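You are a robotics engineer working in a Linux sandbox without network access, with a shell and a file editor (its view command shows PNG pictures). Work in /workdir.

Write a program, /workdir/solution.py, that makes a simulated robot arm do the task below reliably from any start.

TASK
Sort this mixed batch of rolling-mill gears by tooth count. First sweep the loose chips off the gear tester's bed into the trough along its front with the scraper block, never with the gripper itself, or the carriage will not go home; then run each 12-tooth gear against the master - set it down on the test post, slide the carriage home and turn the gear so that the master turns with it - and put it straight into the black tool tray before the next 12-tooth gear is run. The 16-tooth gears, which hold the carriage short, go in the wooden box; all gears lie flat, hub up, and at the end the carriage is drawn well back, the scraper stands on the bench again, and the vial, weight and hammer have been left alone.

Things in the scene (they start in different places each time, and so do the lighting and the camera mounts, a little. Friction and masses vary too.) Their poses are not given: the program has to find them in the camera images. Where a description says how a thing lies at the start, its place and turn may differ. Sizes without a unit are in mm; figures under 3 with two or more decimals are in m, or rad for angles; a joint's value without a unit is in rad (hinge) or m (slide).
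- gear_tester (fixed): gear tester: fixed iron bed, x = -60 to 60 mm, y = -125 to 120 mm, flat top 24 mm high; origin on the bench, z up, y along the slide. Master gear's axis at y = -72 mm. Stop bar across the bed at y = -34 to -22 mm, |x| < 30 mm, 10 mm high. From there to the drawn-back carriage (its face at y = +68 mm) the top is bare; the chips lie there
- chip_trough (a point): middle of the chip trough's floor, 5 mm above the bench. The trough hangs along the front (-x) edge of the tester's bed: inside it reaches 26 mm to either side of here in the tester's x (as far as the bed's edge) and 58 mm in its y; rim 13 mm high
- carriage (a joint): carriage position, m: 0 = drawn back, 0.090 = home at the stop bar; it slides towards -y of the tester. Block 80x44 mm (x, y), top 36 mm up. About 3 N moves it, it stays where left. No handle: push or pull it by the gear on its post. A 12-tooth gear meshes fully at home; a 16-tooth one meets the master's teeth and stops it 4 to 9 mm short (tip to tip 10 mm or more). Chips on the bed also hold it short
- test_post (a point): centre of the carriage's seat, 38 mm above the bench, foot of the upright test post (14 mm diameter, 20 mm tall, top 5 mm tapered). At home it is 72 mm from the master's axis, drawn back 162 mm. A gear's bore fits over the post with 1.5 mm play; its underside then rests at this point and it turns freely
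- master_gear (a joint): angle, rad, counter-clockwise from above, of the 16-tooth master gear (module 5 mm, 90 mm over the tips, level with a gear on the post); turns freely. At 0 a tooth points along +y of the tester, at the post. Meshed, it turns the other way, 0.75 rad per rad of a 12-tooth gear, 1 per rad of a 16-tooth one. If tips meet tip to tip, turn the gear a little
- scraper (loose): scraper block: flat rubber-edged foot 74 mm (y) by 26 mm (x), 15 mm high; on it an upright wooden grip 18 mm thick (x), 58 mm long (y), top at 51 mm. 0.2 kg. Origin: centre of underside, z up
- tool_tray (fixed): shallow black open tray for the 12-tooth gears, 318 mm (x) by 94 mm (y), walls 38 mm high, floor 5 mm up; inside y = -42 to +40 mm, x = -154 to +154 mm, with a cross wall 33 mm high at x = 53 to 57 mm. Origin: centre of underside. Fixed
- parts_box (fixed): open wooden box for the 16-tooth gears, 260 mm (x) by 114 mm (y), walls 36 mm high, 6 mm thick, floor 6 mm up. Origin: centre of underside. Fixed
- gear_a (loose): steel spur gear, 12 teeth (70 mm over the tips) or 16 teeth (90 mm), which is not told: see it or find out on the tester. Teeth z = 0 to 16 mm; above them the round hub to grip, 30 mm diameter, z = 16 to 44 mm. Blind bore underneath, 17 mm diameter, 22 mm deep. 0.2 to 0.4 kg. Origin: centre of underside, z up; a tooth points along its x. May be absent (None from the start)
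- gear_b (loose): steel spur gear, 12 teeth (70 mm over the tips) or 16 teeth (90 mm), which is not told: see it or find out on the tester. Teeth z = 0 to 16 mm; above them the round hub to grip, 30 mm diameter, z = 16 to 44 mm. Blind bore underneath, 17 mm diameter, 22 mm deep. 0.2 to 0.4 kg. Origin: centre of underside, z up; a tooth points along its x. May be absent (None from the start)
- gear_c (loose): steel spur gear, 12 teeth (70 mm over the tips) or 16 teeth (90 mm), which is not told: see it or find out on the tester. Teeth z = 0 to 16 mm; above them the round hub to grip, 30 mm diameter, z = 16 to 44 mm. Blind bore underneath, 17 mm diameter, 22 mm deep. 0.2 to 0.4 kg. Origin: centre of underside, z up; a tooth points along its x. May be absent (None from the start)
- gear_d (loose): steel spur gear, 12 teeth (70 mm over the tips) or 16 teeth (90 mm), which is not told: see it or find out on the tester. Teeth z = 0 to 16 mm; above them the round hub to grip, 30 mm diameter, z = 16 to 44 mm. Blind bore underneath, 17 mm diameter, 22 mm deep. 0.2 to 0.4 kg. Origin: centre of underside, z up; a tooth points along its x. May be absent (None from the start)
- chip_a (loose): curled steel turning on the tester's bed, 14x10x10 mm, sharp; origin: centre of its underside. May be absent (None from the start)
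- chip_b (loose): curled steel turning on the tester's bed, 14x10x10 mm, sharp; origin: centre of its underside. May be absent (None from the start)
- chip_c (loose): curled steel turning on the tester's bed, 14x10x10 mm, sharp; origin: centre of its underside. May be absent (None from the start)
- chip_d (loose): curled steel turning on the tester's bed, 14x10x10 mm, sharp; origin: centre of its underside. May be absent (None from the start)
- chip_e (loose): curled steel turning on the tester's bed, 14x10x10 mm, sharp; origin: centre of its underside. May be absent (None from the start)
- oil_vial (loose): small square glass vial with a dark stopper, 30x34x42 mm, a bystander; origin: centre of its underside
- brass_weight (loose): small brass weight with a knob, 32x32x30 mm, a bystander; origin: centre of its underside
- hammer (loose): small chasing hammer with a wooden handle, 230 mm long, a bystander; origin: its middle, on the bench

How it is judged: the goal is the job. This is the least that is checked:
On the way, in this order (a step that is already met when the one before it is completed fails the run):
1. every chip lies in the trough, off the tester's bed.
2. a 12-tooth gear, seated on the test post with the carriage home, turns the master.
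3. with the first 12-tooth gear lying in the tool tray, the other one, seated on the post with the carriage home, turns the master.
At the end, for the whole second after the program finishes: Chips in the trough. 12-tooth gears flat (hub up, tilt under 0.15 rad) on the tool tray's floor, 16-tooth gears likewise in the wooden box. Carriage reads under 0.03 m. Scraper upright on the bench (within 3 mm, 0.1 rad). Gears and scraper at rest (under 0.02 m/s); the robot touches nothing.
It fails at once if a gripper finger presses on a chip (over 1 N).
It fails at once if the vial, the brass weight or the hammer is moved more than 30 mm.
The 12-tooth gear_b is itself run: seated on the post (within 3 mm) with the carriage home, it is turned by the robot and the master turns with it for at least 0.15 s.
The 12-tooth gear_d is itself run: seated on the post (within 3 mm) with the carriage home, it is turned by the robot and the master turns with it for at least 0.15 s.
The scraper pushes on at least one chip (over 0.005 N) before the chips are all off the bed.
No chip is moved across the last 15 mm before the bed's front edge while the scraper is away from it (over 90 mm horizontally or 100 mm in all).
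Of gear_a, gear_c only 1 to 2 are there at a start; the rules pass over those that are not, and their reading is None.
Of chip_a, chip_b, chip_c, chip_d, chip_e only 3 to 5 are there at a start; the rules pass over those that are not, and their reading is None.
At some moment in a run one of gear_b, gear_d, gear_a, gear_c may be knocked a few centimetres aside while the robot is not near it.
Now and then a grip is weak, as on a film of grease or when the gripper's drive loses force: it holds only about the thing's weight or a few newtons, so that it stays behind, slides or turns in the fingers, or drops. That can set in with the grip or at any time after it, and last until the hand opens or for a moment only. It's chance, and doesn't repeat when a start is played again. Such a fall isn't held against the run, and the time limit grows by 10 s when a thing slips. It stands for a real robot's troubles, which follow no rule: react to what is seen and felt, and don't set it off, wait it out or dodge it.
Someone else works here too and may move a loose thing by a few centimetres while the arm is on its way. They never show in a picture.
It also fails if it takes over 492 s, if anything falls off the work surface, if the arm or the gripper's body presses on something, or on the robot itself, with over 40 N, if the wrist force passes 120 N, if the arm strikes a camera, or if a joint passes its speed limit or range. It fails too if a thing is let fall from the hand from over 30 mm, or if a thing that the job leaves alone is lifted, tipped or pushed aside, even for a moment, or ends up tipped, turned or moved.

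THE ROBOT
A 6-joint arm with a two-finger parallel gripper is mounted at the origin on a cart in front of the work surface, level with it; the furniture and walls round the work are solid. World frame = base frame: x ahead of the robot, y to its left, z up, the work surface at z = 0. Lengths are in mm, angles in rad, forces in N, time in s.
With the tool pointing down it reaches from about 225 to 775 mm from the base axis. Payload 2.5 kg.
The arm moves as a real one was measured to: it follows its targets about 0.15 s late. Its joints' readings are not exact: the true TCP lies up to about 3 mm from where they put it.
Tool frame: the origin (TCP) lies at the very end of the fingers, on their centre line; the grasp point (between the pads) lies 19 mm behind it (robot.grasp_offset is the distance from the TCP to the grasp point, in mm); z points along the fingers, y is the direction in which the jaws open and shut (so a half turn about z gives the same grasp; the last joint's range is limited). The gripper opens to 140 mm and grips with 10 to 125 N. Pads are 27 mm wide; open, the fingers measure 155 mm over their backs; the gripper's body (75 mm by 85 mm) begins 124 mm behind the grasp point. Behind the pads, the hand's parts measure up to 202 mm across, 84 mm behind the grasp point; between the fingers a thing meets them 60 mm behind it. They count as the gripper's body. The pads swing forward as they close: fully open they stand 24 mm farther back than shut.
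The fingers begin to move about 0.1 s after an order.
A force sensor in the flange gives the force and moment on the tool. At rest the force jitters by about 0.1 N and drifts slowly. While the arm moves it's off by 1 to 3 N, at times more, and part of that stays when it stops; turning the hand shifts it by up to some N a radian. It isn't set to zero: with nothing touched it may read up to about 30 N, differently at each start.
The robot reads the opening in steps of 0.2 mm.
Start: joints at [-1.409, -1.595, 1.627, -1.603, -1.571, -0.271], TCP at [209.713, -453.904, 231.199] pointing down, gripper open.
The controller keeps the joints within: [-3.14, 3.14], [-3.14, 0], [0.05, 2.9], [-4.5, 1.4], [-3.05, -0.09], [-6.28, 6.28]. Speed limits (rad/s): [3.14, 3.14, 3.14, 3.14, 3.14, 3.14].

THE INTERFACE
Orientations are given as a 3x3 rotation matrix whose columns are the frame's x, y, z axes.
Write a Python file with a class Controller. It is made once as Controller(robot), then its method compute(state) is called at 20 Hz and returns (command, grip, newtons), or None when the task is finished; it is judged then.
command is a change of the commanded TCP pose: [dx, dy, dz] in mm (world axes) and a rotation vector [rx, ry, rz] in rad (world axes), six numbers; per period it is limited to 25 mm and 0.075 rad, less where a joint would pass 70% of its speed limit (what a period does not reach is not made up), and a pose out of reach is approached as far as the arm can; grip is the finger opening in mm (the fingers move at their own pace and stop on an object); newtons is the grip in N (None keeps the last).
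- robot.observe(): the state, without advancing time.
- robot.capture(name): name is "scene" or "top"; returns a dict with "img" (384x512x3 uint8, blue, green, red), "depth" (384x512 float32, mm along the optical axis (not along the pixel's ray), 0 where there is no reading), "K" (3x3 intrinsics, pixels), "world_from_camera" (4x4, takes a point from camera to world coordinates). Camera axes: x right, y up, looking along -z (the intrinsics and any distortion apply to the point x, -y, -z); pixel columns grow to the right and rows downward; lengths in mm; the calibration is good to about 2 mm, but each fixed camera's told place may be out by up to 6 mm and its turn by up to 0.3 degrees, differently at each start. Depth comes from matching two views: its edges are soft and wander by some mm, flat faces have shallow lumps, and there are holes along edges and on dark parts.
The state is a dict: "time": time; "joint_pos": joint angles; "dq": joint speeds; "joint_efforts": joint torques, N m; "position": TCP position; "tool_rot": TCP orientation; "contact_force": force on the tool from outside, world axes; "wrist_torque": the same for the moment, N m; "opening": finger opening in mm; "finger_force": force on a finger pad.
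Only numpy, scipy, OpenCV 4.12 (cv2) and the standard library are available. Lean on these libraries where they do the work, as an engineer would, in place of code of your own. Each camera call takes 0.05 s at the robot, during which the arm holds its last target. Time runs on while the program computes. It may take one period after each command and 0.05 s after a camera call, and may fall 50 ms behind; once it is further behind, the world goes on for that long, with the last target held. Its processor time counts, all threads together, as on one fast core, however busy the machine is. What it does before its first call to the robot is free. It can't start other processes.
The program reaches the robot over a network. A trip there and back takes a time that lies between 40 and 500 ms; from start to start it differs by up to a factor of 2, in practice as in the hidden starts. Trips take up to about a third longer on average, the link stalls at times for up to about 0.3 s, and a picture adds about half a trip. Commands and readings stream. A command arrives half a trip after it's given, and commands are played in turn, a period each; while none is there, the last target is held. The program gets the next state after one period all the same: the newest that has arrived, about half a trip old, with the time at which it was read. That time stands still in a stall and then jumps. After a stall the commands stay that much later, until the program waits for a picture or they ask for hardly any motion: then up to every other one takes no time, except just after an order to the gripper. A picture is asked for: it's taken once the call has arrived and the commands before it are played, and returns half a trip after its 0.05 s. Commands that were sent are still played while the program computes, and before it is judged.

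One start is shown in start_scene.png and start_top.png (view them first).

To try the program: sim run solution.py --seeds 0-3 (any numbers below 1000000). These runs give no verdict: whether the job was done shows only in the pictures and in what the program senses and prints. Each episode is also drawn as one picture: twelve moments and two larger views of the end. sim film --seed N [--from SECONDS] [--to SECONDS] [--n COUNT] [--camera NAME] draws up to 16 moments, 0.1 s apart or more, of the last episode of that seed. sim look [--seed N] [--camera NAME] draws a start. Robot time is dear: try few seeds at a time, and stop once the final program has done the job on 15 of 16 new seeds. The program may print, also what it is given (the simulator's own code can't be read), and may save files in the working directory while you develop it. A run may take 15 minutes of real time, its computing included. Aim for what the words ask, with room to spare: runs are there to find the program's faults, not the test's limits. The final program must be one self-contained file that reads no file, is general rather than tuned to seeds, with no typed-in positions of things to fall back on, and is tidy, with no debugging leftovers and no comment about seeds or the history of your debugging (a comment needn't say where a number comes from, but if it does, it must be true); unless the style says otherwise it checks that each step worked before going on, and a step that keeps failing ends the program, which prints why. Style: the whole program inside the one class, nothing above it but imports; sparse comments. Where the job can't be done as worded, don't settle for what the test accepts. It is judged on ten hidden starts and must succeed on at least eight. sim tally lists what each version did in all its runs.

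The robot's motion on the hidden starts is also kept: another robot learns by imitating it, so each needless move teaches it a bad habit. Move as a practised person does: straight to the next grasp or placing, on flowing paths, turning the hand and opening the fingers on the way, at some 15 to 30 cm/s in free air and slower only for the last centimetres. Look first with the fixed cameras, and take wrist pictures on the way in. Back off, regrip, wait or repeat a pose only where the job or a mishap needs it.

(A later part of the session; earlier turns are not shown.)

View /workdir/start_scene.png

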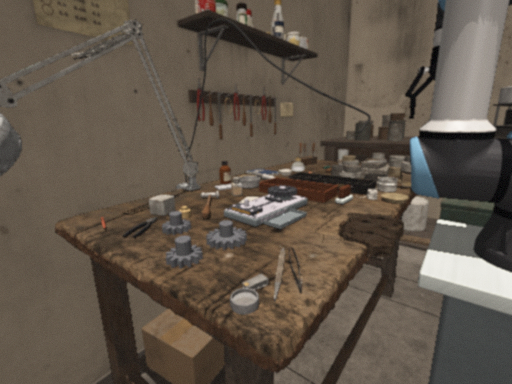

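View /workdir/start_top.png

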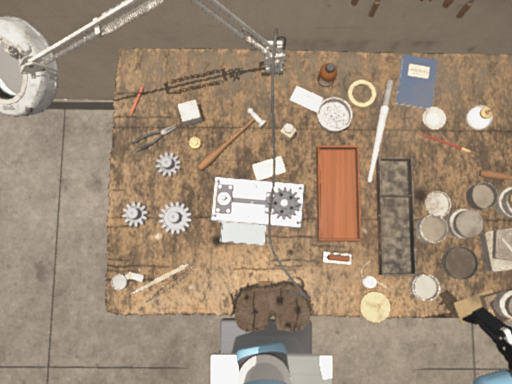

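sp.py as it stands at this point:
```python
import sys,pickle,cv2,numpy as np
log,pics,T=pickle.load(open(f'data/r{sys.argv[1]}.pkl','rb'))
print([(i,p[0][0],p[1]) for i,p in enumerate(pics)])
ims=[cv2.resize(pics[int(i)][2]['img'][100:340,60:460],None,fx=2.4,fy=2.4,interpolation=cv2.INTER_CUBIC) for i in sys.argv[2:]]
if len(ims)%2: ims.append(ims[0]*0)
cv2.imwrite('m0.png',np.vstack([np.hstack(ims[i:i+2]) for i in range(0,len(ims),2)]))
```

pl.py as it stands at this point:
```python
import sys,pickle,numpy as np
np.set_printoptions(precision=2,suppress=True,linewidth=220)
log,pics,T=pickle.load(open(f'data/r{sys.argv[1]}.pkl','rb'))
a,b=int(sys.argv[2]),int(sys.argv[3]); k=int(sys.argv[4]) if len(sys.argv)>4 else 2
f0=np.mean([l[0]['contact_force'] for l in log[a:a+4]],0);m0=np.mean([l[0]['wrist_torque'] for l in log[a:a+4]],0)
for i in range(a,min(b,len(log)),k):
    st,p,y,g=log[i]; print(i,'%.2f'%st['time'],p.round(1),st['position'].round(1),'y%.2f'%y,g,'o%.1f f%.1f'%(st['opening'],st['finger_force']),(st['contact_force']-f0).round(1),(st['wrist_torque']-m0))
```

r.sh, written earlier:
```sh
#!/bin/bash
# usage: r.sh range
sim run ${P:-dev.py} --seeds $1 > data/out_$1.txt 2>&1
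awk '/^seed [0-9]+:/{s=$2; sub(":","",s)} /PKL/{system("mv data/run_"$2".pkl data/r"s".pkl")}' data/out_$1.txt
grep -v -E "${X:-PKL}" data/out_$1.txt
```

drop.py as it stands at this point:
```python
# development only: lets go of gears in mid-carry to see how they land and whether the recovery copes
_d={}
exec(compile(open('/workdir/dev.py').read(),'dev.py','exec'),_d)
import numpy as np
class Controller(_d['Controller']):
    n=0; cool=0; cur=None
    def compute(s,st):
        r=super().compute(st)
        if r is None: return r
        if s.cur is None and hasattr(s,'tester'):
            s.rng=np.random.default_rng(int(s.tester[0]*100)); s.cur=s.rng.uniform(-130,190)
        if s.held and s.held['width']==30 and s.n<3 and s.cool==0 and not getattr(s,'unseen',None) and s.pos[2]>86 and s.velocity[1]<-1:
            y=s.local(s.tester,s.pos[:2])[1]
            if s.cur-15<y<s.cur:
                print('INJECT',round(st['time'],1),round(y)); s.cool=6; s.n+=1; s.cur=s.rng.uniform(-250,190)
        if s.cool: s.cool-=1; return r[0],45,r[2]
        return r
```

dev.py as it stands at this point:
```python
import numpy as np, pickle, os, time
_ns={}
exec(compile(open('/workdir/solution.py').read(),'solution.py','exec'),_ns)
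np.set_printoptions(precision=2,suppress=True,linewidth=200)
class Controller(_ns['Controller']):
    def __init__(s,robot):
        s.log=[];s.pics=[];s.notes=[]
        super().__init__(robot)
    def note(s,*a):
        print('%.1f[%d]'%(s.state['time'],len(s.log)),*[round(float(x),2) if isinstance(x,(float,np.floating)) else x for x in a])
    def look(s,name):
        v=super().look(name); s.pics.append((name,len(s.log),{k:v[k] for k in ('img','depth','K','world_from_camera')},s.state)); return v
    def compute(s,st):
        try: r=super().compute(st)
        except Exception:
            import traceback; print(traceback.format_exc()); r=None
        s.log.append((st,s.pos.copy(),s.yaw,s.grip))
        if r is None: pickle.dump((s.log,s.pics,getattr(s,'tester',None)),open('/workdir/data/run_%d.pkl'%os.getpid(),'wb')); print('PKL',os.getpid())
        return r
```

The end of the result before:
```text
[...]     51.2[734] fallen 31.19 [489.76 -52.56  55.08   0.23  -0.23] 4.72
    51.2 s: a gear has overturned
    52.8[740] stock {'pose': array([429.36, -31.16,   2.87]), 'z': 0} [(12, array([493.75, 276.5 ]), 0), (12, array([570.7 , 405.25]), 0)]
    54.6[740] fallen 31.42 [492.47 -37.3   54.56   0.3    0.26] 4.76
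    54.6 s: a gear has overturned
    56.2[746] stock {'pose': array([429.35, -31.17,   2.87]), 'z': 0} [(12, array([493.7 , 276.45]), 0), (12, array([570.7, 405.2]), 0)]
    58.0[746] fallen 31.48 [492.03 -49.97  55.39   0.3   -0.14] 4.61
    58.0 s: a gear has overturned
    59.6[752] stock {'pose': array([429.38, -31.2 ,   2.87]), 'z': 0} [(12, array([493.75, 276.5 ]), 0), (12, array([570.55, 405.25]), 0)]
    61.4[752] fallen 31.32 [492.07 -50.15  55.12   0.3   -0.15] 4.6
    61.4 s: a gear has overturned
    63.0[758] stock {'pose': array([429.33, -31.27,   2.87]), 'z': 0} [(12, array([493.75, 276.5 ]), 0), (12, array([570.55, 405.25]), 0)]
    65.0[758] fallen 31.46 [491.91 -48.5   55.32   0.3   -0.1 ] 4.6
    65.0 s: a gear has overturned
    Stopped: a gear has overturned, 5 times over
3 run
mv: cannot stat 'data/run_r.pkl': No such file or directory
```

```bash
cd /workdir; rm -f data/run_*; ls -t pics | head -3; sim film --seed 11 --from 43.5 --to 62 --n 4 --camera scene;  python3 sp.py 13 9 10 -3 -4 
```

View /workdir/m0.png

```text
film_30_13.png
film_30_12.png
film_30_11.png
picture: /workdir/pics/part_1_11.png
[(0, 't', 0), (1, 's', 0), (2, 's', 46), (3, 't', 46), (4, 't', 65), (5, 't', 177), (6, 's', 228), (7, 't', 248), (8, 't', 327), (9, 's', 327), (10, 't', 327), (11, 't', 327), (12, 't', 327), (13, 't', 428), (14, 't', 607), (15, 's', 607), (16, 's', 630), (17, 't', 650), (18, 't', 734), (19, 's', 734), (20, 't', 734), (21, 't', 734), (22, 't', 734), (23, 't', 740), (24, 's', 740), (25, 't', 740), (26, 't', 740), (27, 't', 740), (28, 't', 746), (29, 's', 746), (30, 't', 746), (31, 't', 746), (32, 't', 746), (33, 't', 752), (34, 's', 752), (35, 't', 752), (36, 't', 752), (37, 't', 752), (38, 't', 758), (39, 's', 758), (40, 't', 758), (41, 't', 758), (42, 't', 758)]
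```

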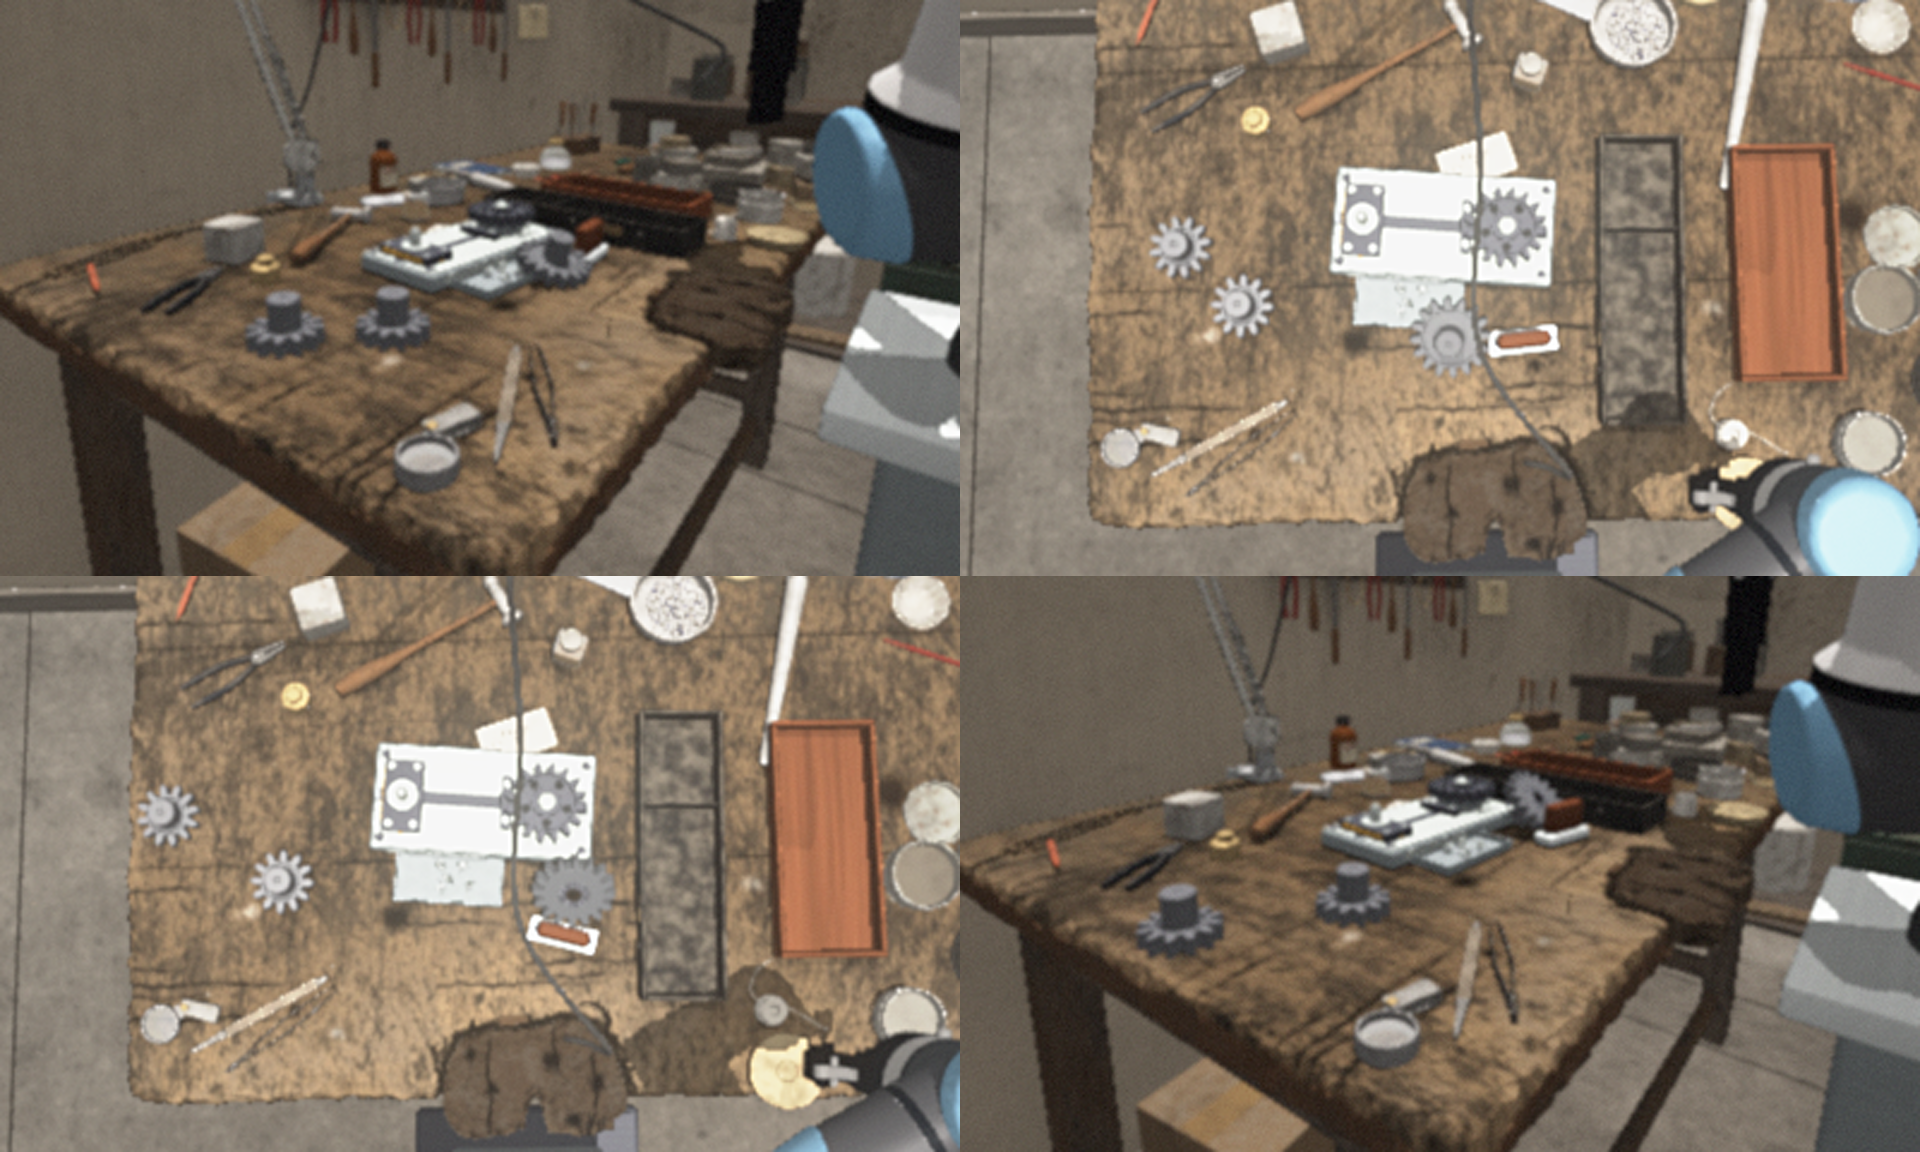

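View /workdir/pics/part_1_11.png

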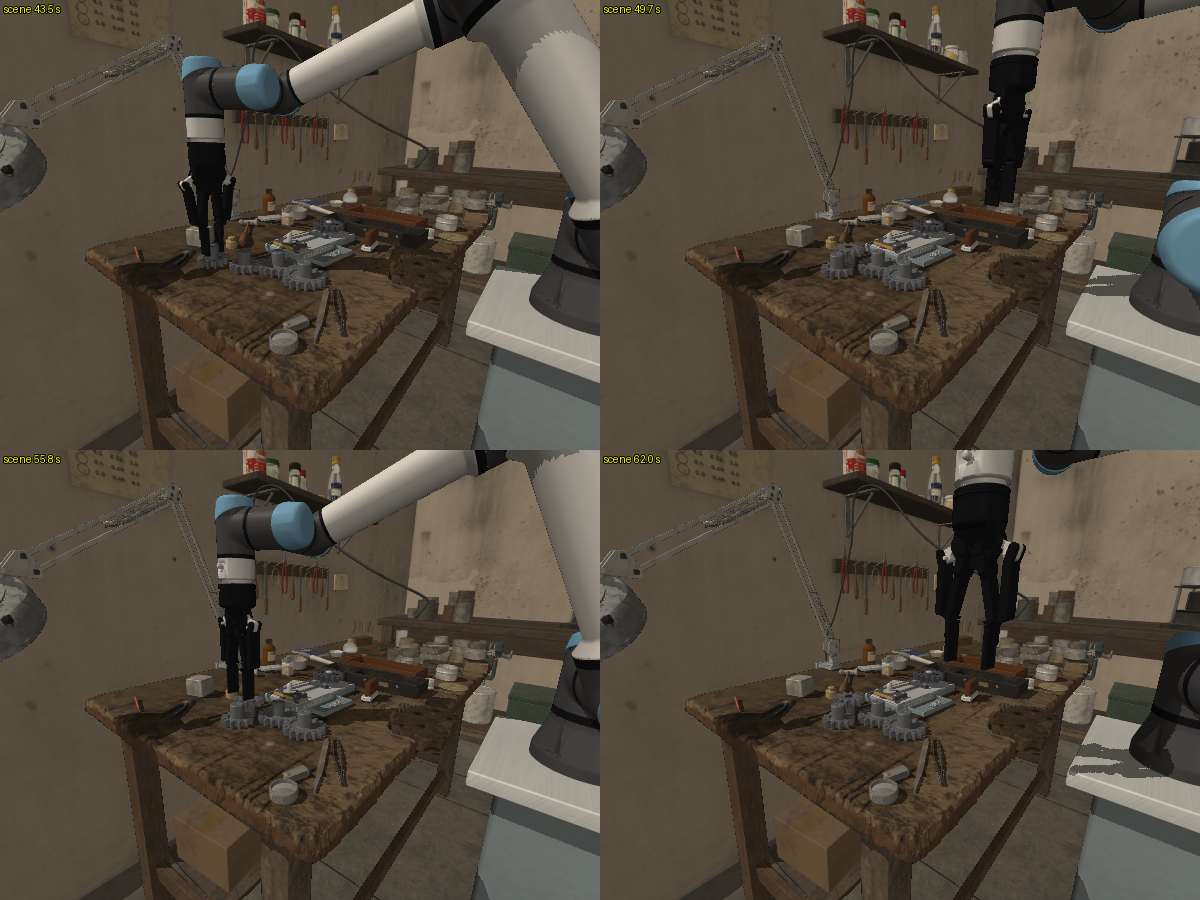

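```bash
cd /workdir; sed -i "s/{k:v\[k\] for k in ('img','depth','K','world_from_camera')},s.state)); return v/{k:v[k] for k in ('img','depth','K','world_from_camera')},s.state)); del s.pics[2:-38]; return v/" dev.py
cat > inj.py <<'E'
_d={}
exec(compile(open('/workdir/dev.py').read(),'dev.py','exec'),_d)
import numpy as np
class Controller(_d['Controller']):
    k=0; skipped=False
    def use_scraper(s):
        if s.tester[0]>0 and int(s.tester[0]*10)%2==s.PAR and not s.skipped:
            s.skipped=True; s.swept=True; print('SKIP SWEEP'); s.sight_dummy=1
            return
        yield from super().use_scraper()
    PAR=-1
    def run_on_tester(s,gear):
        s.k+=1
        if s.k==1: s.post=s.post+[7,0]; print('POST BIAS')
        if s.k==2: gear['phase']+=np.pi/12; s.post=s.post+[0,4]; print('TIP')
        return (yield from super().run_on_tester(gear))
E
cat > inj2.py <<'E'
_d={}
exec(compile(open('/workdir/dev.py').read(),'dev.py','exec'),_d)
class Controller(_d['Controller']):
    skipped=False
    def use_scraper(s):
        if not s.skipped:
            s.skipped=s.swept=True; s.sightings.append((s.tester[:2],[-1.9,-2.7])); print('SKIP SWEEP')
            return
        yield from super().use_scraper()
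E
(P=inj.py X='PKL|cap|survey|drawn|bin|hub|stock' ./r.sh 4 | cut -c1-260); P=inj2.py X='PKL|cap|survey|drawn|bin|hub|stock' ./r.sh 3 | cut -c1-260
```

```text
seed 4: ran (81.98 s, 1.45 s of it while the program computed)
  peaks (forces smoothed over 0.04 s; joint_speed as a share of its limit): {'wrist_N': 19.89, 'joint_speed': 0.46}
  printed:
    5.3[45] scraper 146 3.18
    7.8[64] take [ 0.22 -0.14] 16.73 28.23
    15.7[205] chips 0.73 0.0
    20.7[272] take [ 1.46 -1.68] 28.15 25.41
    POST BIAS
    21.6 s: it slipped from the fingers
    28.7[364] take [-0.78  0.2 ] 28.15 25.24
    TIP
    29.6 s: it slipped from the fingers
    36.7[456] take [-0.47  0.  ] 28.15 25.4
    39.8[519] seat (0, 0) False [560.85 140.49  78.97] [-4.08 -1.55 -5.4  -0.03  0.08 -0.02]
    42.5[573] home -2.51 -6.35 True 5.31 13.14
    45.3[612] master [-0.15  0.56] [ 0.1  -0.04] [2.37 3.03]
    54.6[749] take [-2.58 -1.5 ] 28.15 25.55
    57.5[807] seat (0, 0) False [561.47 140.07  78.7 ] [-3.81 -2.08 -4.9  -0.05  0.08 -0.01]
    60.6[869] home -4.59 -7.7 True 5.22 9.53
    63.4[908] master [ 0.1  -0.04] [-0.08  0.5 ] [2.81 2.74]
    72.2[1035] take [-0.25  0.11] 28.15 25.7
    Done: bed swept, 12-tooth gears run, all gears sorted.
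1 run
seed 3: ran (121.05 s, 1.55 s of it while the program computed)
  peaks (forces smoothed over 0.04 s; joint_speed as a share of its limit): {'wrist_N': 57.35, 'joint_speed': 0.43}; upsets: ['gear_b was moved 25 mm at 5.0 s', 'gear_c knocked at 33.3 s']
  printed:
    SKIP SWEEP
    8.7[98] take [-0.04 -1.  ] 28.15 25.97
    19.1[254] take [0.28 1.26] 28.15 25.65
    22.2[316] seat (0, 0) False [557.23 136.42  78.8 ] [ 1.6  -0.12 -1.88 -0.   -0.03  0.  ]
    24.2[357] home 6.03 -4.2 True 5.44 13.1
    26.6[406] home 5.02 -3.17 True 5.44 11.48
    28.9[451] home 4.64 -3.38 True 5.44 10.09
    32.0 s: the carriage will not go home
    43.3[670] scraper 83 3.95
    45.1[689] take [-0.04  0.21] 16.93 26.3
    51.9[808] chips 30.72 0.0
    51.9 s: chips are left on the bed
    57.2[862] scraper 83 4.09
    58.9[881] take [-0.    0.04] 16.73 27.96
    65.8[1000] chips 1.02 0.0
    70.9[1068] take [0.11 0.15] 28.15 25.28
    74.0[1130] seat (0, 0) False [558.18 137.54  78.95] [ 1.76  0.33 -1.84 -0.   -0.04 -0.  ]
    77.0[1190] home -4.04 -7.25 True 5.29 9.42
    79.8[1229] master [ 0.18 -0.21] [0.02 0.52] [2.63 2.67]
    90.2[1382] take [-0.2  -0.13] 28.15 25.88
    92.8[1434] seat (0, 0) False [558.11 134.96  78.84] [ 2.15  0.63 -2.41  0.01 -0.05  0.  ]
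    95.6[1490] home -3.79 -6.65 True 5.35 9.69
    98.3[1528] master [0.02 0.52] [-0.17 -0.3 ] [3.02 2.22]
    108.2[1674] take [-0.56 -0.13] 28.36 25.29
    Done: bed swept, 12-tooth gears run, all gears sorted.
1 run
```

```bash
cd /workdir; python3 pl.py 4 272 294 1 | cut -c1-130; python3 pl.py 4 374 386 1 | cut -c1-130; grep -E "cap|hub|take" data/out_4.txt; sed -i 's/^    def run_on_tester(s,gear):/    def run_on_tester(s,gear):\n        s.k=s.runs/' inj.py; P=inj.py X='PKL|cap|survey|drawn|bin|hub|stock' ./r.sh 6 | cut -c1-260
```

```text
272 19.86 [441.2 382.2  24.9] [441.3 382.2  55.6] y-1.56 0.0 o62.0 f0.0 [-0.5 -0.4 -2.2] [-0.04  0.   -0.  ]
273 20.78 [441.2 382.2  27.5] [441.4 382.3  24.3] y-1.56 0.0 o28.2 f25.4 [0.2 0.1 0.7] [ 0.01 -0.    0.  ]
274 20.83 [441.2 382.2  31.8] [441.5 382.3  24.3] y-1.56 0.0 o28.2 f25.4 [0.1 0.1 0.8] [ 0.01 -0.    0.  ]
275 20.88 [441.2 382.2  37.9] [441.4 382.3  24.3] y-1.56 0.0 o28.2 f25.4 [0.2 0.2 0.8] [ 0.01  0.   -0.  ]
276 20.93 [441.2 382.2  45.8] [441.4 382.3  24.3] y-1.56 0.0 o28.2 f25.4 [0.1 0.1 0.7] [0.01 0.   0.  ]
277 20.98 [441.3 381.9  55.4] [441.4 382.3  24.3] y-1.56 0.0 o28.2 f25.4 [-0.2 -0.1  0.6] [0.01 0.01 0.  ]
278 21.02 [442.3 380.2  66.5] [441.4 382.3  24.3] y-1.56 0.0 o28.2 f25.4 [-0.2  0.1  0.7] [ 0.01  0.   -0.01]
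279 21.08 [444.3 376.4  76.8] [441.4 382.3  24.3] y-1.55 0.0 o28.2 f25.4 [-0.1  0.1  0.6] [ 0.01  0.01 -0.  ]
280 21.13 [447.2 370.8  85.5] [441.4 382.3  24.3] y-1.55 0.0 o28.2 f25.4 [-0.1  0.3  1. ] [ 0.02  0.   -0.  ]
281 21.19 [451.3 363.2  92.7] [441.4 382.3  24.3] y-1.54 0.0 o28.2 f25.4 [-0.2  0.3  0.7] [ 0.01  0.   -0.  ]
282 21.23 [456.6 353.2  98.6] [441.4 382.3  24.3] y-1.53 0.0 o28.2 f25.4 [0.  0.3 0.9] [ 0.01 -0.01 -0.  ]
283 21.28 [462.6 341.9 102.6] [441.4 382.3  24.2] y-1.52 0.0 o28.2 f25.4 [-0.   0.4  0.5] [ 0.01 -0.01  0.  ]
284 21.32 [468.8 330.2 104.8] [441.4 382.3  24.3] y-1.51 0.0 o28.2 f25.3 [ 0.6  0.5 -1.1] [ 0.15 -0.21  0.  ]
285 21.38 [475.1 318.3 105.9] [441.1 382.1  24.6] y-1.49 0.0 o28.2 f25.0 [-0.   0.1 -4.7] [-0.02 -0.04 -0.  ]
286 21.44 [481.5 306.4 106. ] [440.9 382.   26.5] y-1.48 0.0 o28.2 f24.5 [ 0.1  0.2 -5.1] [ 0.03 -0.02  0.  ]
287 21.49 [487.8 294.5 106. ] [440.9 382.   29.6] y-1.46 0.0 o27.9 f24.5 [-1.1  1.2 -5.4] [ 0.02 -0.01 -0.  ]
288 21.53 [494.1 282.6 106. ] [440.9 382.   33.5] y-1.45 0.0 o27.7 f24.5 [-1.2  0.2 -6.4] [ 0.02  0.01 -0.01]
289 21.58 [500.4 270.7 106. ] [440.9 381.9  39.6] y-1.43 0.0 o27.3 f24.4 [-2.2  0.5 -4.9] [ 0.04  0.01 -0.01]
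290 21.64 [504.2 263.5 106. ] [441.3 381.6  48.8] y-1.43 0.0 o12.9 f0.0 [-0.6  0.5 -3.9] [ 0.05  0.03 -0.  ]
291 21.69 [506.5 259.2 106. ] [442.2 380.4  58.1] y-1.43 0.0 o0.6 f0.0 [-0.8  0.1 -2.9] [0.06 0.05 0.  ]
292 21.74 [507.9 256.7 106. ] [443.7 377.9  67.7] y-1.43 0.0 o0.0 f0.0 [-2.1  1.6 -4. ] [ 0.1   0.07 -0.01]
293 21.78 [508.7 255.1 106. ] [445.7 374.5  75.3] y-1.43 0.0 o0.0 f0.0 [-1.4  1.3 -2.5] [ 0.09  0.06 -0.01]
374 29.19 [453.3 352.9  97.5] [439.7 379.8  24.4] y-1.56 0.0 o28.2 f25.3 [-0.2 -0.2  3. ] [-0.07  0.03 -0.  ]
375 29.24 [459.  341.8 101.8] [439.7 379.8  24.3] y-1.56 0.0 o28.2 f25.3 [ 0.2 -0.2  2.7] [-0.05 -0.    0.  ]
376 29.29 [464.9 330.3 104.4] [439.6 379.7  24.4] y-1.56 0.0 o28.2 f24.9 [ 0.5  0.3 -1.5] [ 0.09 -0.1   0.  ]
377 29.34 [470.9 318.6 105.7] [439.2 379.6  24.8] y-1.56 0.0 o28.2 f24.6 [-0.5  0.1 -4.2] [ 0.03  0.07 -0.  ]
378 29.38 [477.  306.8 106. ] [439.1 379.5  26. ] y-1.56 0.0 o28.2 f24.5 [-0.3  0.7 -3.9] [ 0.04  0.06 -0.  ]
379 29.43 [483.1 295.1 106. ] [439.1 379.5  28.5] y-1.56 0.0 o28.2 f24.5 [-0.6  1.3 -4.5] [ 0.07  0.05 -0.01]
380 29.48 [489.1 283.3 106. ] [439.  379.5  32.4] y-1.56 0.0 o27.9 f24.5 [ 0.2  0.9 -4.9] [ 0.05  0.05 -0.  ]
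381 29.52 [495.2 271.6 106. ] [439.  379.5  36.9] y-1.56 0.0 o27.5 f24.5 [-0.7  0.3 -5.1] [ 0.06  0.07 -0.  ]
382 29.60 [498.8 264.5 106. ] [439.5 379.2  47.9] y-1.56 0.0 o14.7 f0.0 [-0.5  1.9 -2.6] [ 0.15  0.08 -0.01]
383 29.65 [501.  260.3 106. ] [440.2 378.2  57. ] y-1.56 0.0 o0.8 f0.0 [-0.1  2.  -2.5] [ 0.14  0.11 -0.01]
384 29.70 [502.3 257.7 106. ] [441.6 375.9  66.5] y-1.56 0.0 o0.0 f0.0 [ 0.7  2.  -0.9] [ 0.19  0.12 -0.01]
385 29.73 [503.1 256.2 106. ] [442.9 373.5  72.6] y-1.56 0.0 o0.0 f0.0 [-0.4  1.1 -1.3] [ 0.19  0.12 -0.01]
    6.0[45] cap [431.39 -50.04  80.01] [ 0.01 -0.01  0.01] [ 2.61 -4.43] [0. 0.] 0.94
    7.8[64] cap [434.11 -54.63  27.19] [ 0.13 -0.19  0.19] [ 2.33 -4.86] [ 2.6  -4.41] 0.96
    7.8[64] take [ 0.22 -0.14] 16.73 28.23
    15.4[199] cap [433.84 -54.44  27.16] [-0.13  0.    0.16] [ 2.11 -4.6 ] [ 2.46 -4.63] 0.9
    18.9[252] hub [-0.45 -1.16]
    20.7[272] cap [441.43 382.27  24.28] [0.22 0.11 0.28] [ 0.54 -5.83] [ 2.26 -4.29] 0.73
    20.7[272] take [ 1.46 -1.68] 28.15 25.41
    26.9[344] hub [-0.79 -1.45]
    28.7[364] cap [439.67 379.84  24.36] [0.27 0.11 0.36] [ 1.   -4.17] [ 0.61 -5.77] 0.62
    28.7[364] take [-0.78  0.2 ] 28.15 25.24
    34.8[436] hub [-0.68 -1.42]
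    36.7[456] cap [439.62 378.19  24.41] [0.26 0.13 0.41] [ 0.8  -3.55] [ 0.81 -4.99] 0.67
    36.7[456] take [-0.47  0.  ] 28.15 25.4
    49.2[673] cap [ 428.97 -174.85   29.02] [-0.01  0.    0.02] [ 2.  -4.7] [ 2.61 -4.61] 0.73
    52.8[729] hub [-0.51  1.4 ]
    54.6[749] cap [586.56 370.67  24.38] [0.2  0.03 0.38] [-1.13 -1.31] [ 0.82 -4.57] 0.67
    54.6[749] take [-2.58 -1.5 ] 28.15 25.55
    67.1[967] cap [ 536.99 -176.41   28.96] [-0.04 -0.01 -0.04] [ 2.39 -3.37] [ 1.51 -3.54] 0.79
    70.4[1015] hub [0.55 0.14]
    72.2[1035] cap [510.34 273.74  24.4 ] [ 0.26 -0.05  0.4 ] [ 0.86 -2.52] [ 0.53 -3.26] 0.73
    72.2[1035] take [-0.25  0.11] 28.15 25.7
    77.2[1115] cap [ 443.18 -321.05   30.01] [-0.03 -0.03  0.01] [ 2.68 -3.73] [ 2.23 -4.75] 0.69
seed 6: ran (80.67 s, 0.97 s of it while the program computed)
  peaks (forces smoothed over 0.04 s; joint_speed as a share of its limit): {'wrist_N': 32.5, 'joint_speed': 0.54}; upsets: ['gear_b knocked at 22.1 s']
  printed:
    5.0[44] scraper 142 2.86
    7.7[63] take [0.01 0.05] 16.73 28.27
    15.2[194] chips 0.22 0.07
    20.1[260] take [-1.62 -0.85] 28.15 25.75
    POST BIAS
    25.2[359] seat (0, 0) True [554.08 122.68  84.81] [-2.86  1.35 10.21 -0.04  0.08  0.13]
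    27.9[413] seat (4, 0) True [558.12 123.05  83.15] [-3.39  0.9  10.03 -0.08  0.07  0.13]
    32.6[506] seat (-4, 0) True [550.12 122.24  65.32] [-5.6   1.52 12.41 -0.06  0.57  0.13]
    32.6 s: gripping afresh
    36.4[583] home -4.52 -7.55 True 5.49 9.59
    39.2[621] master [-0.04 -0.11] [0.11 0.5 ] [2.36 3.08]
    49.9[782] take [-0.6   1.14] 28.15 25.76
    TIP
    53.0[844] seat (0, 0) False [548.65 123.5   78.75] [-3.4  -0.13  2.92 -1.11  0.46  0.14]
    55.1[886] home 6.33 -5.0 True 5.57 9.84
    58.3[951] home -2.41 -7.07 True 5.57 9.99
    61.3[991] master [0.11 0.5 ] [-0.05 -0.06] [2.63 2.81]
    71.3[1137] take [ 0.1  -0.03] 28.15 25.34
    Done: bed swept, 12-tooth gears run, all gears sorted.
1 run
```

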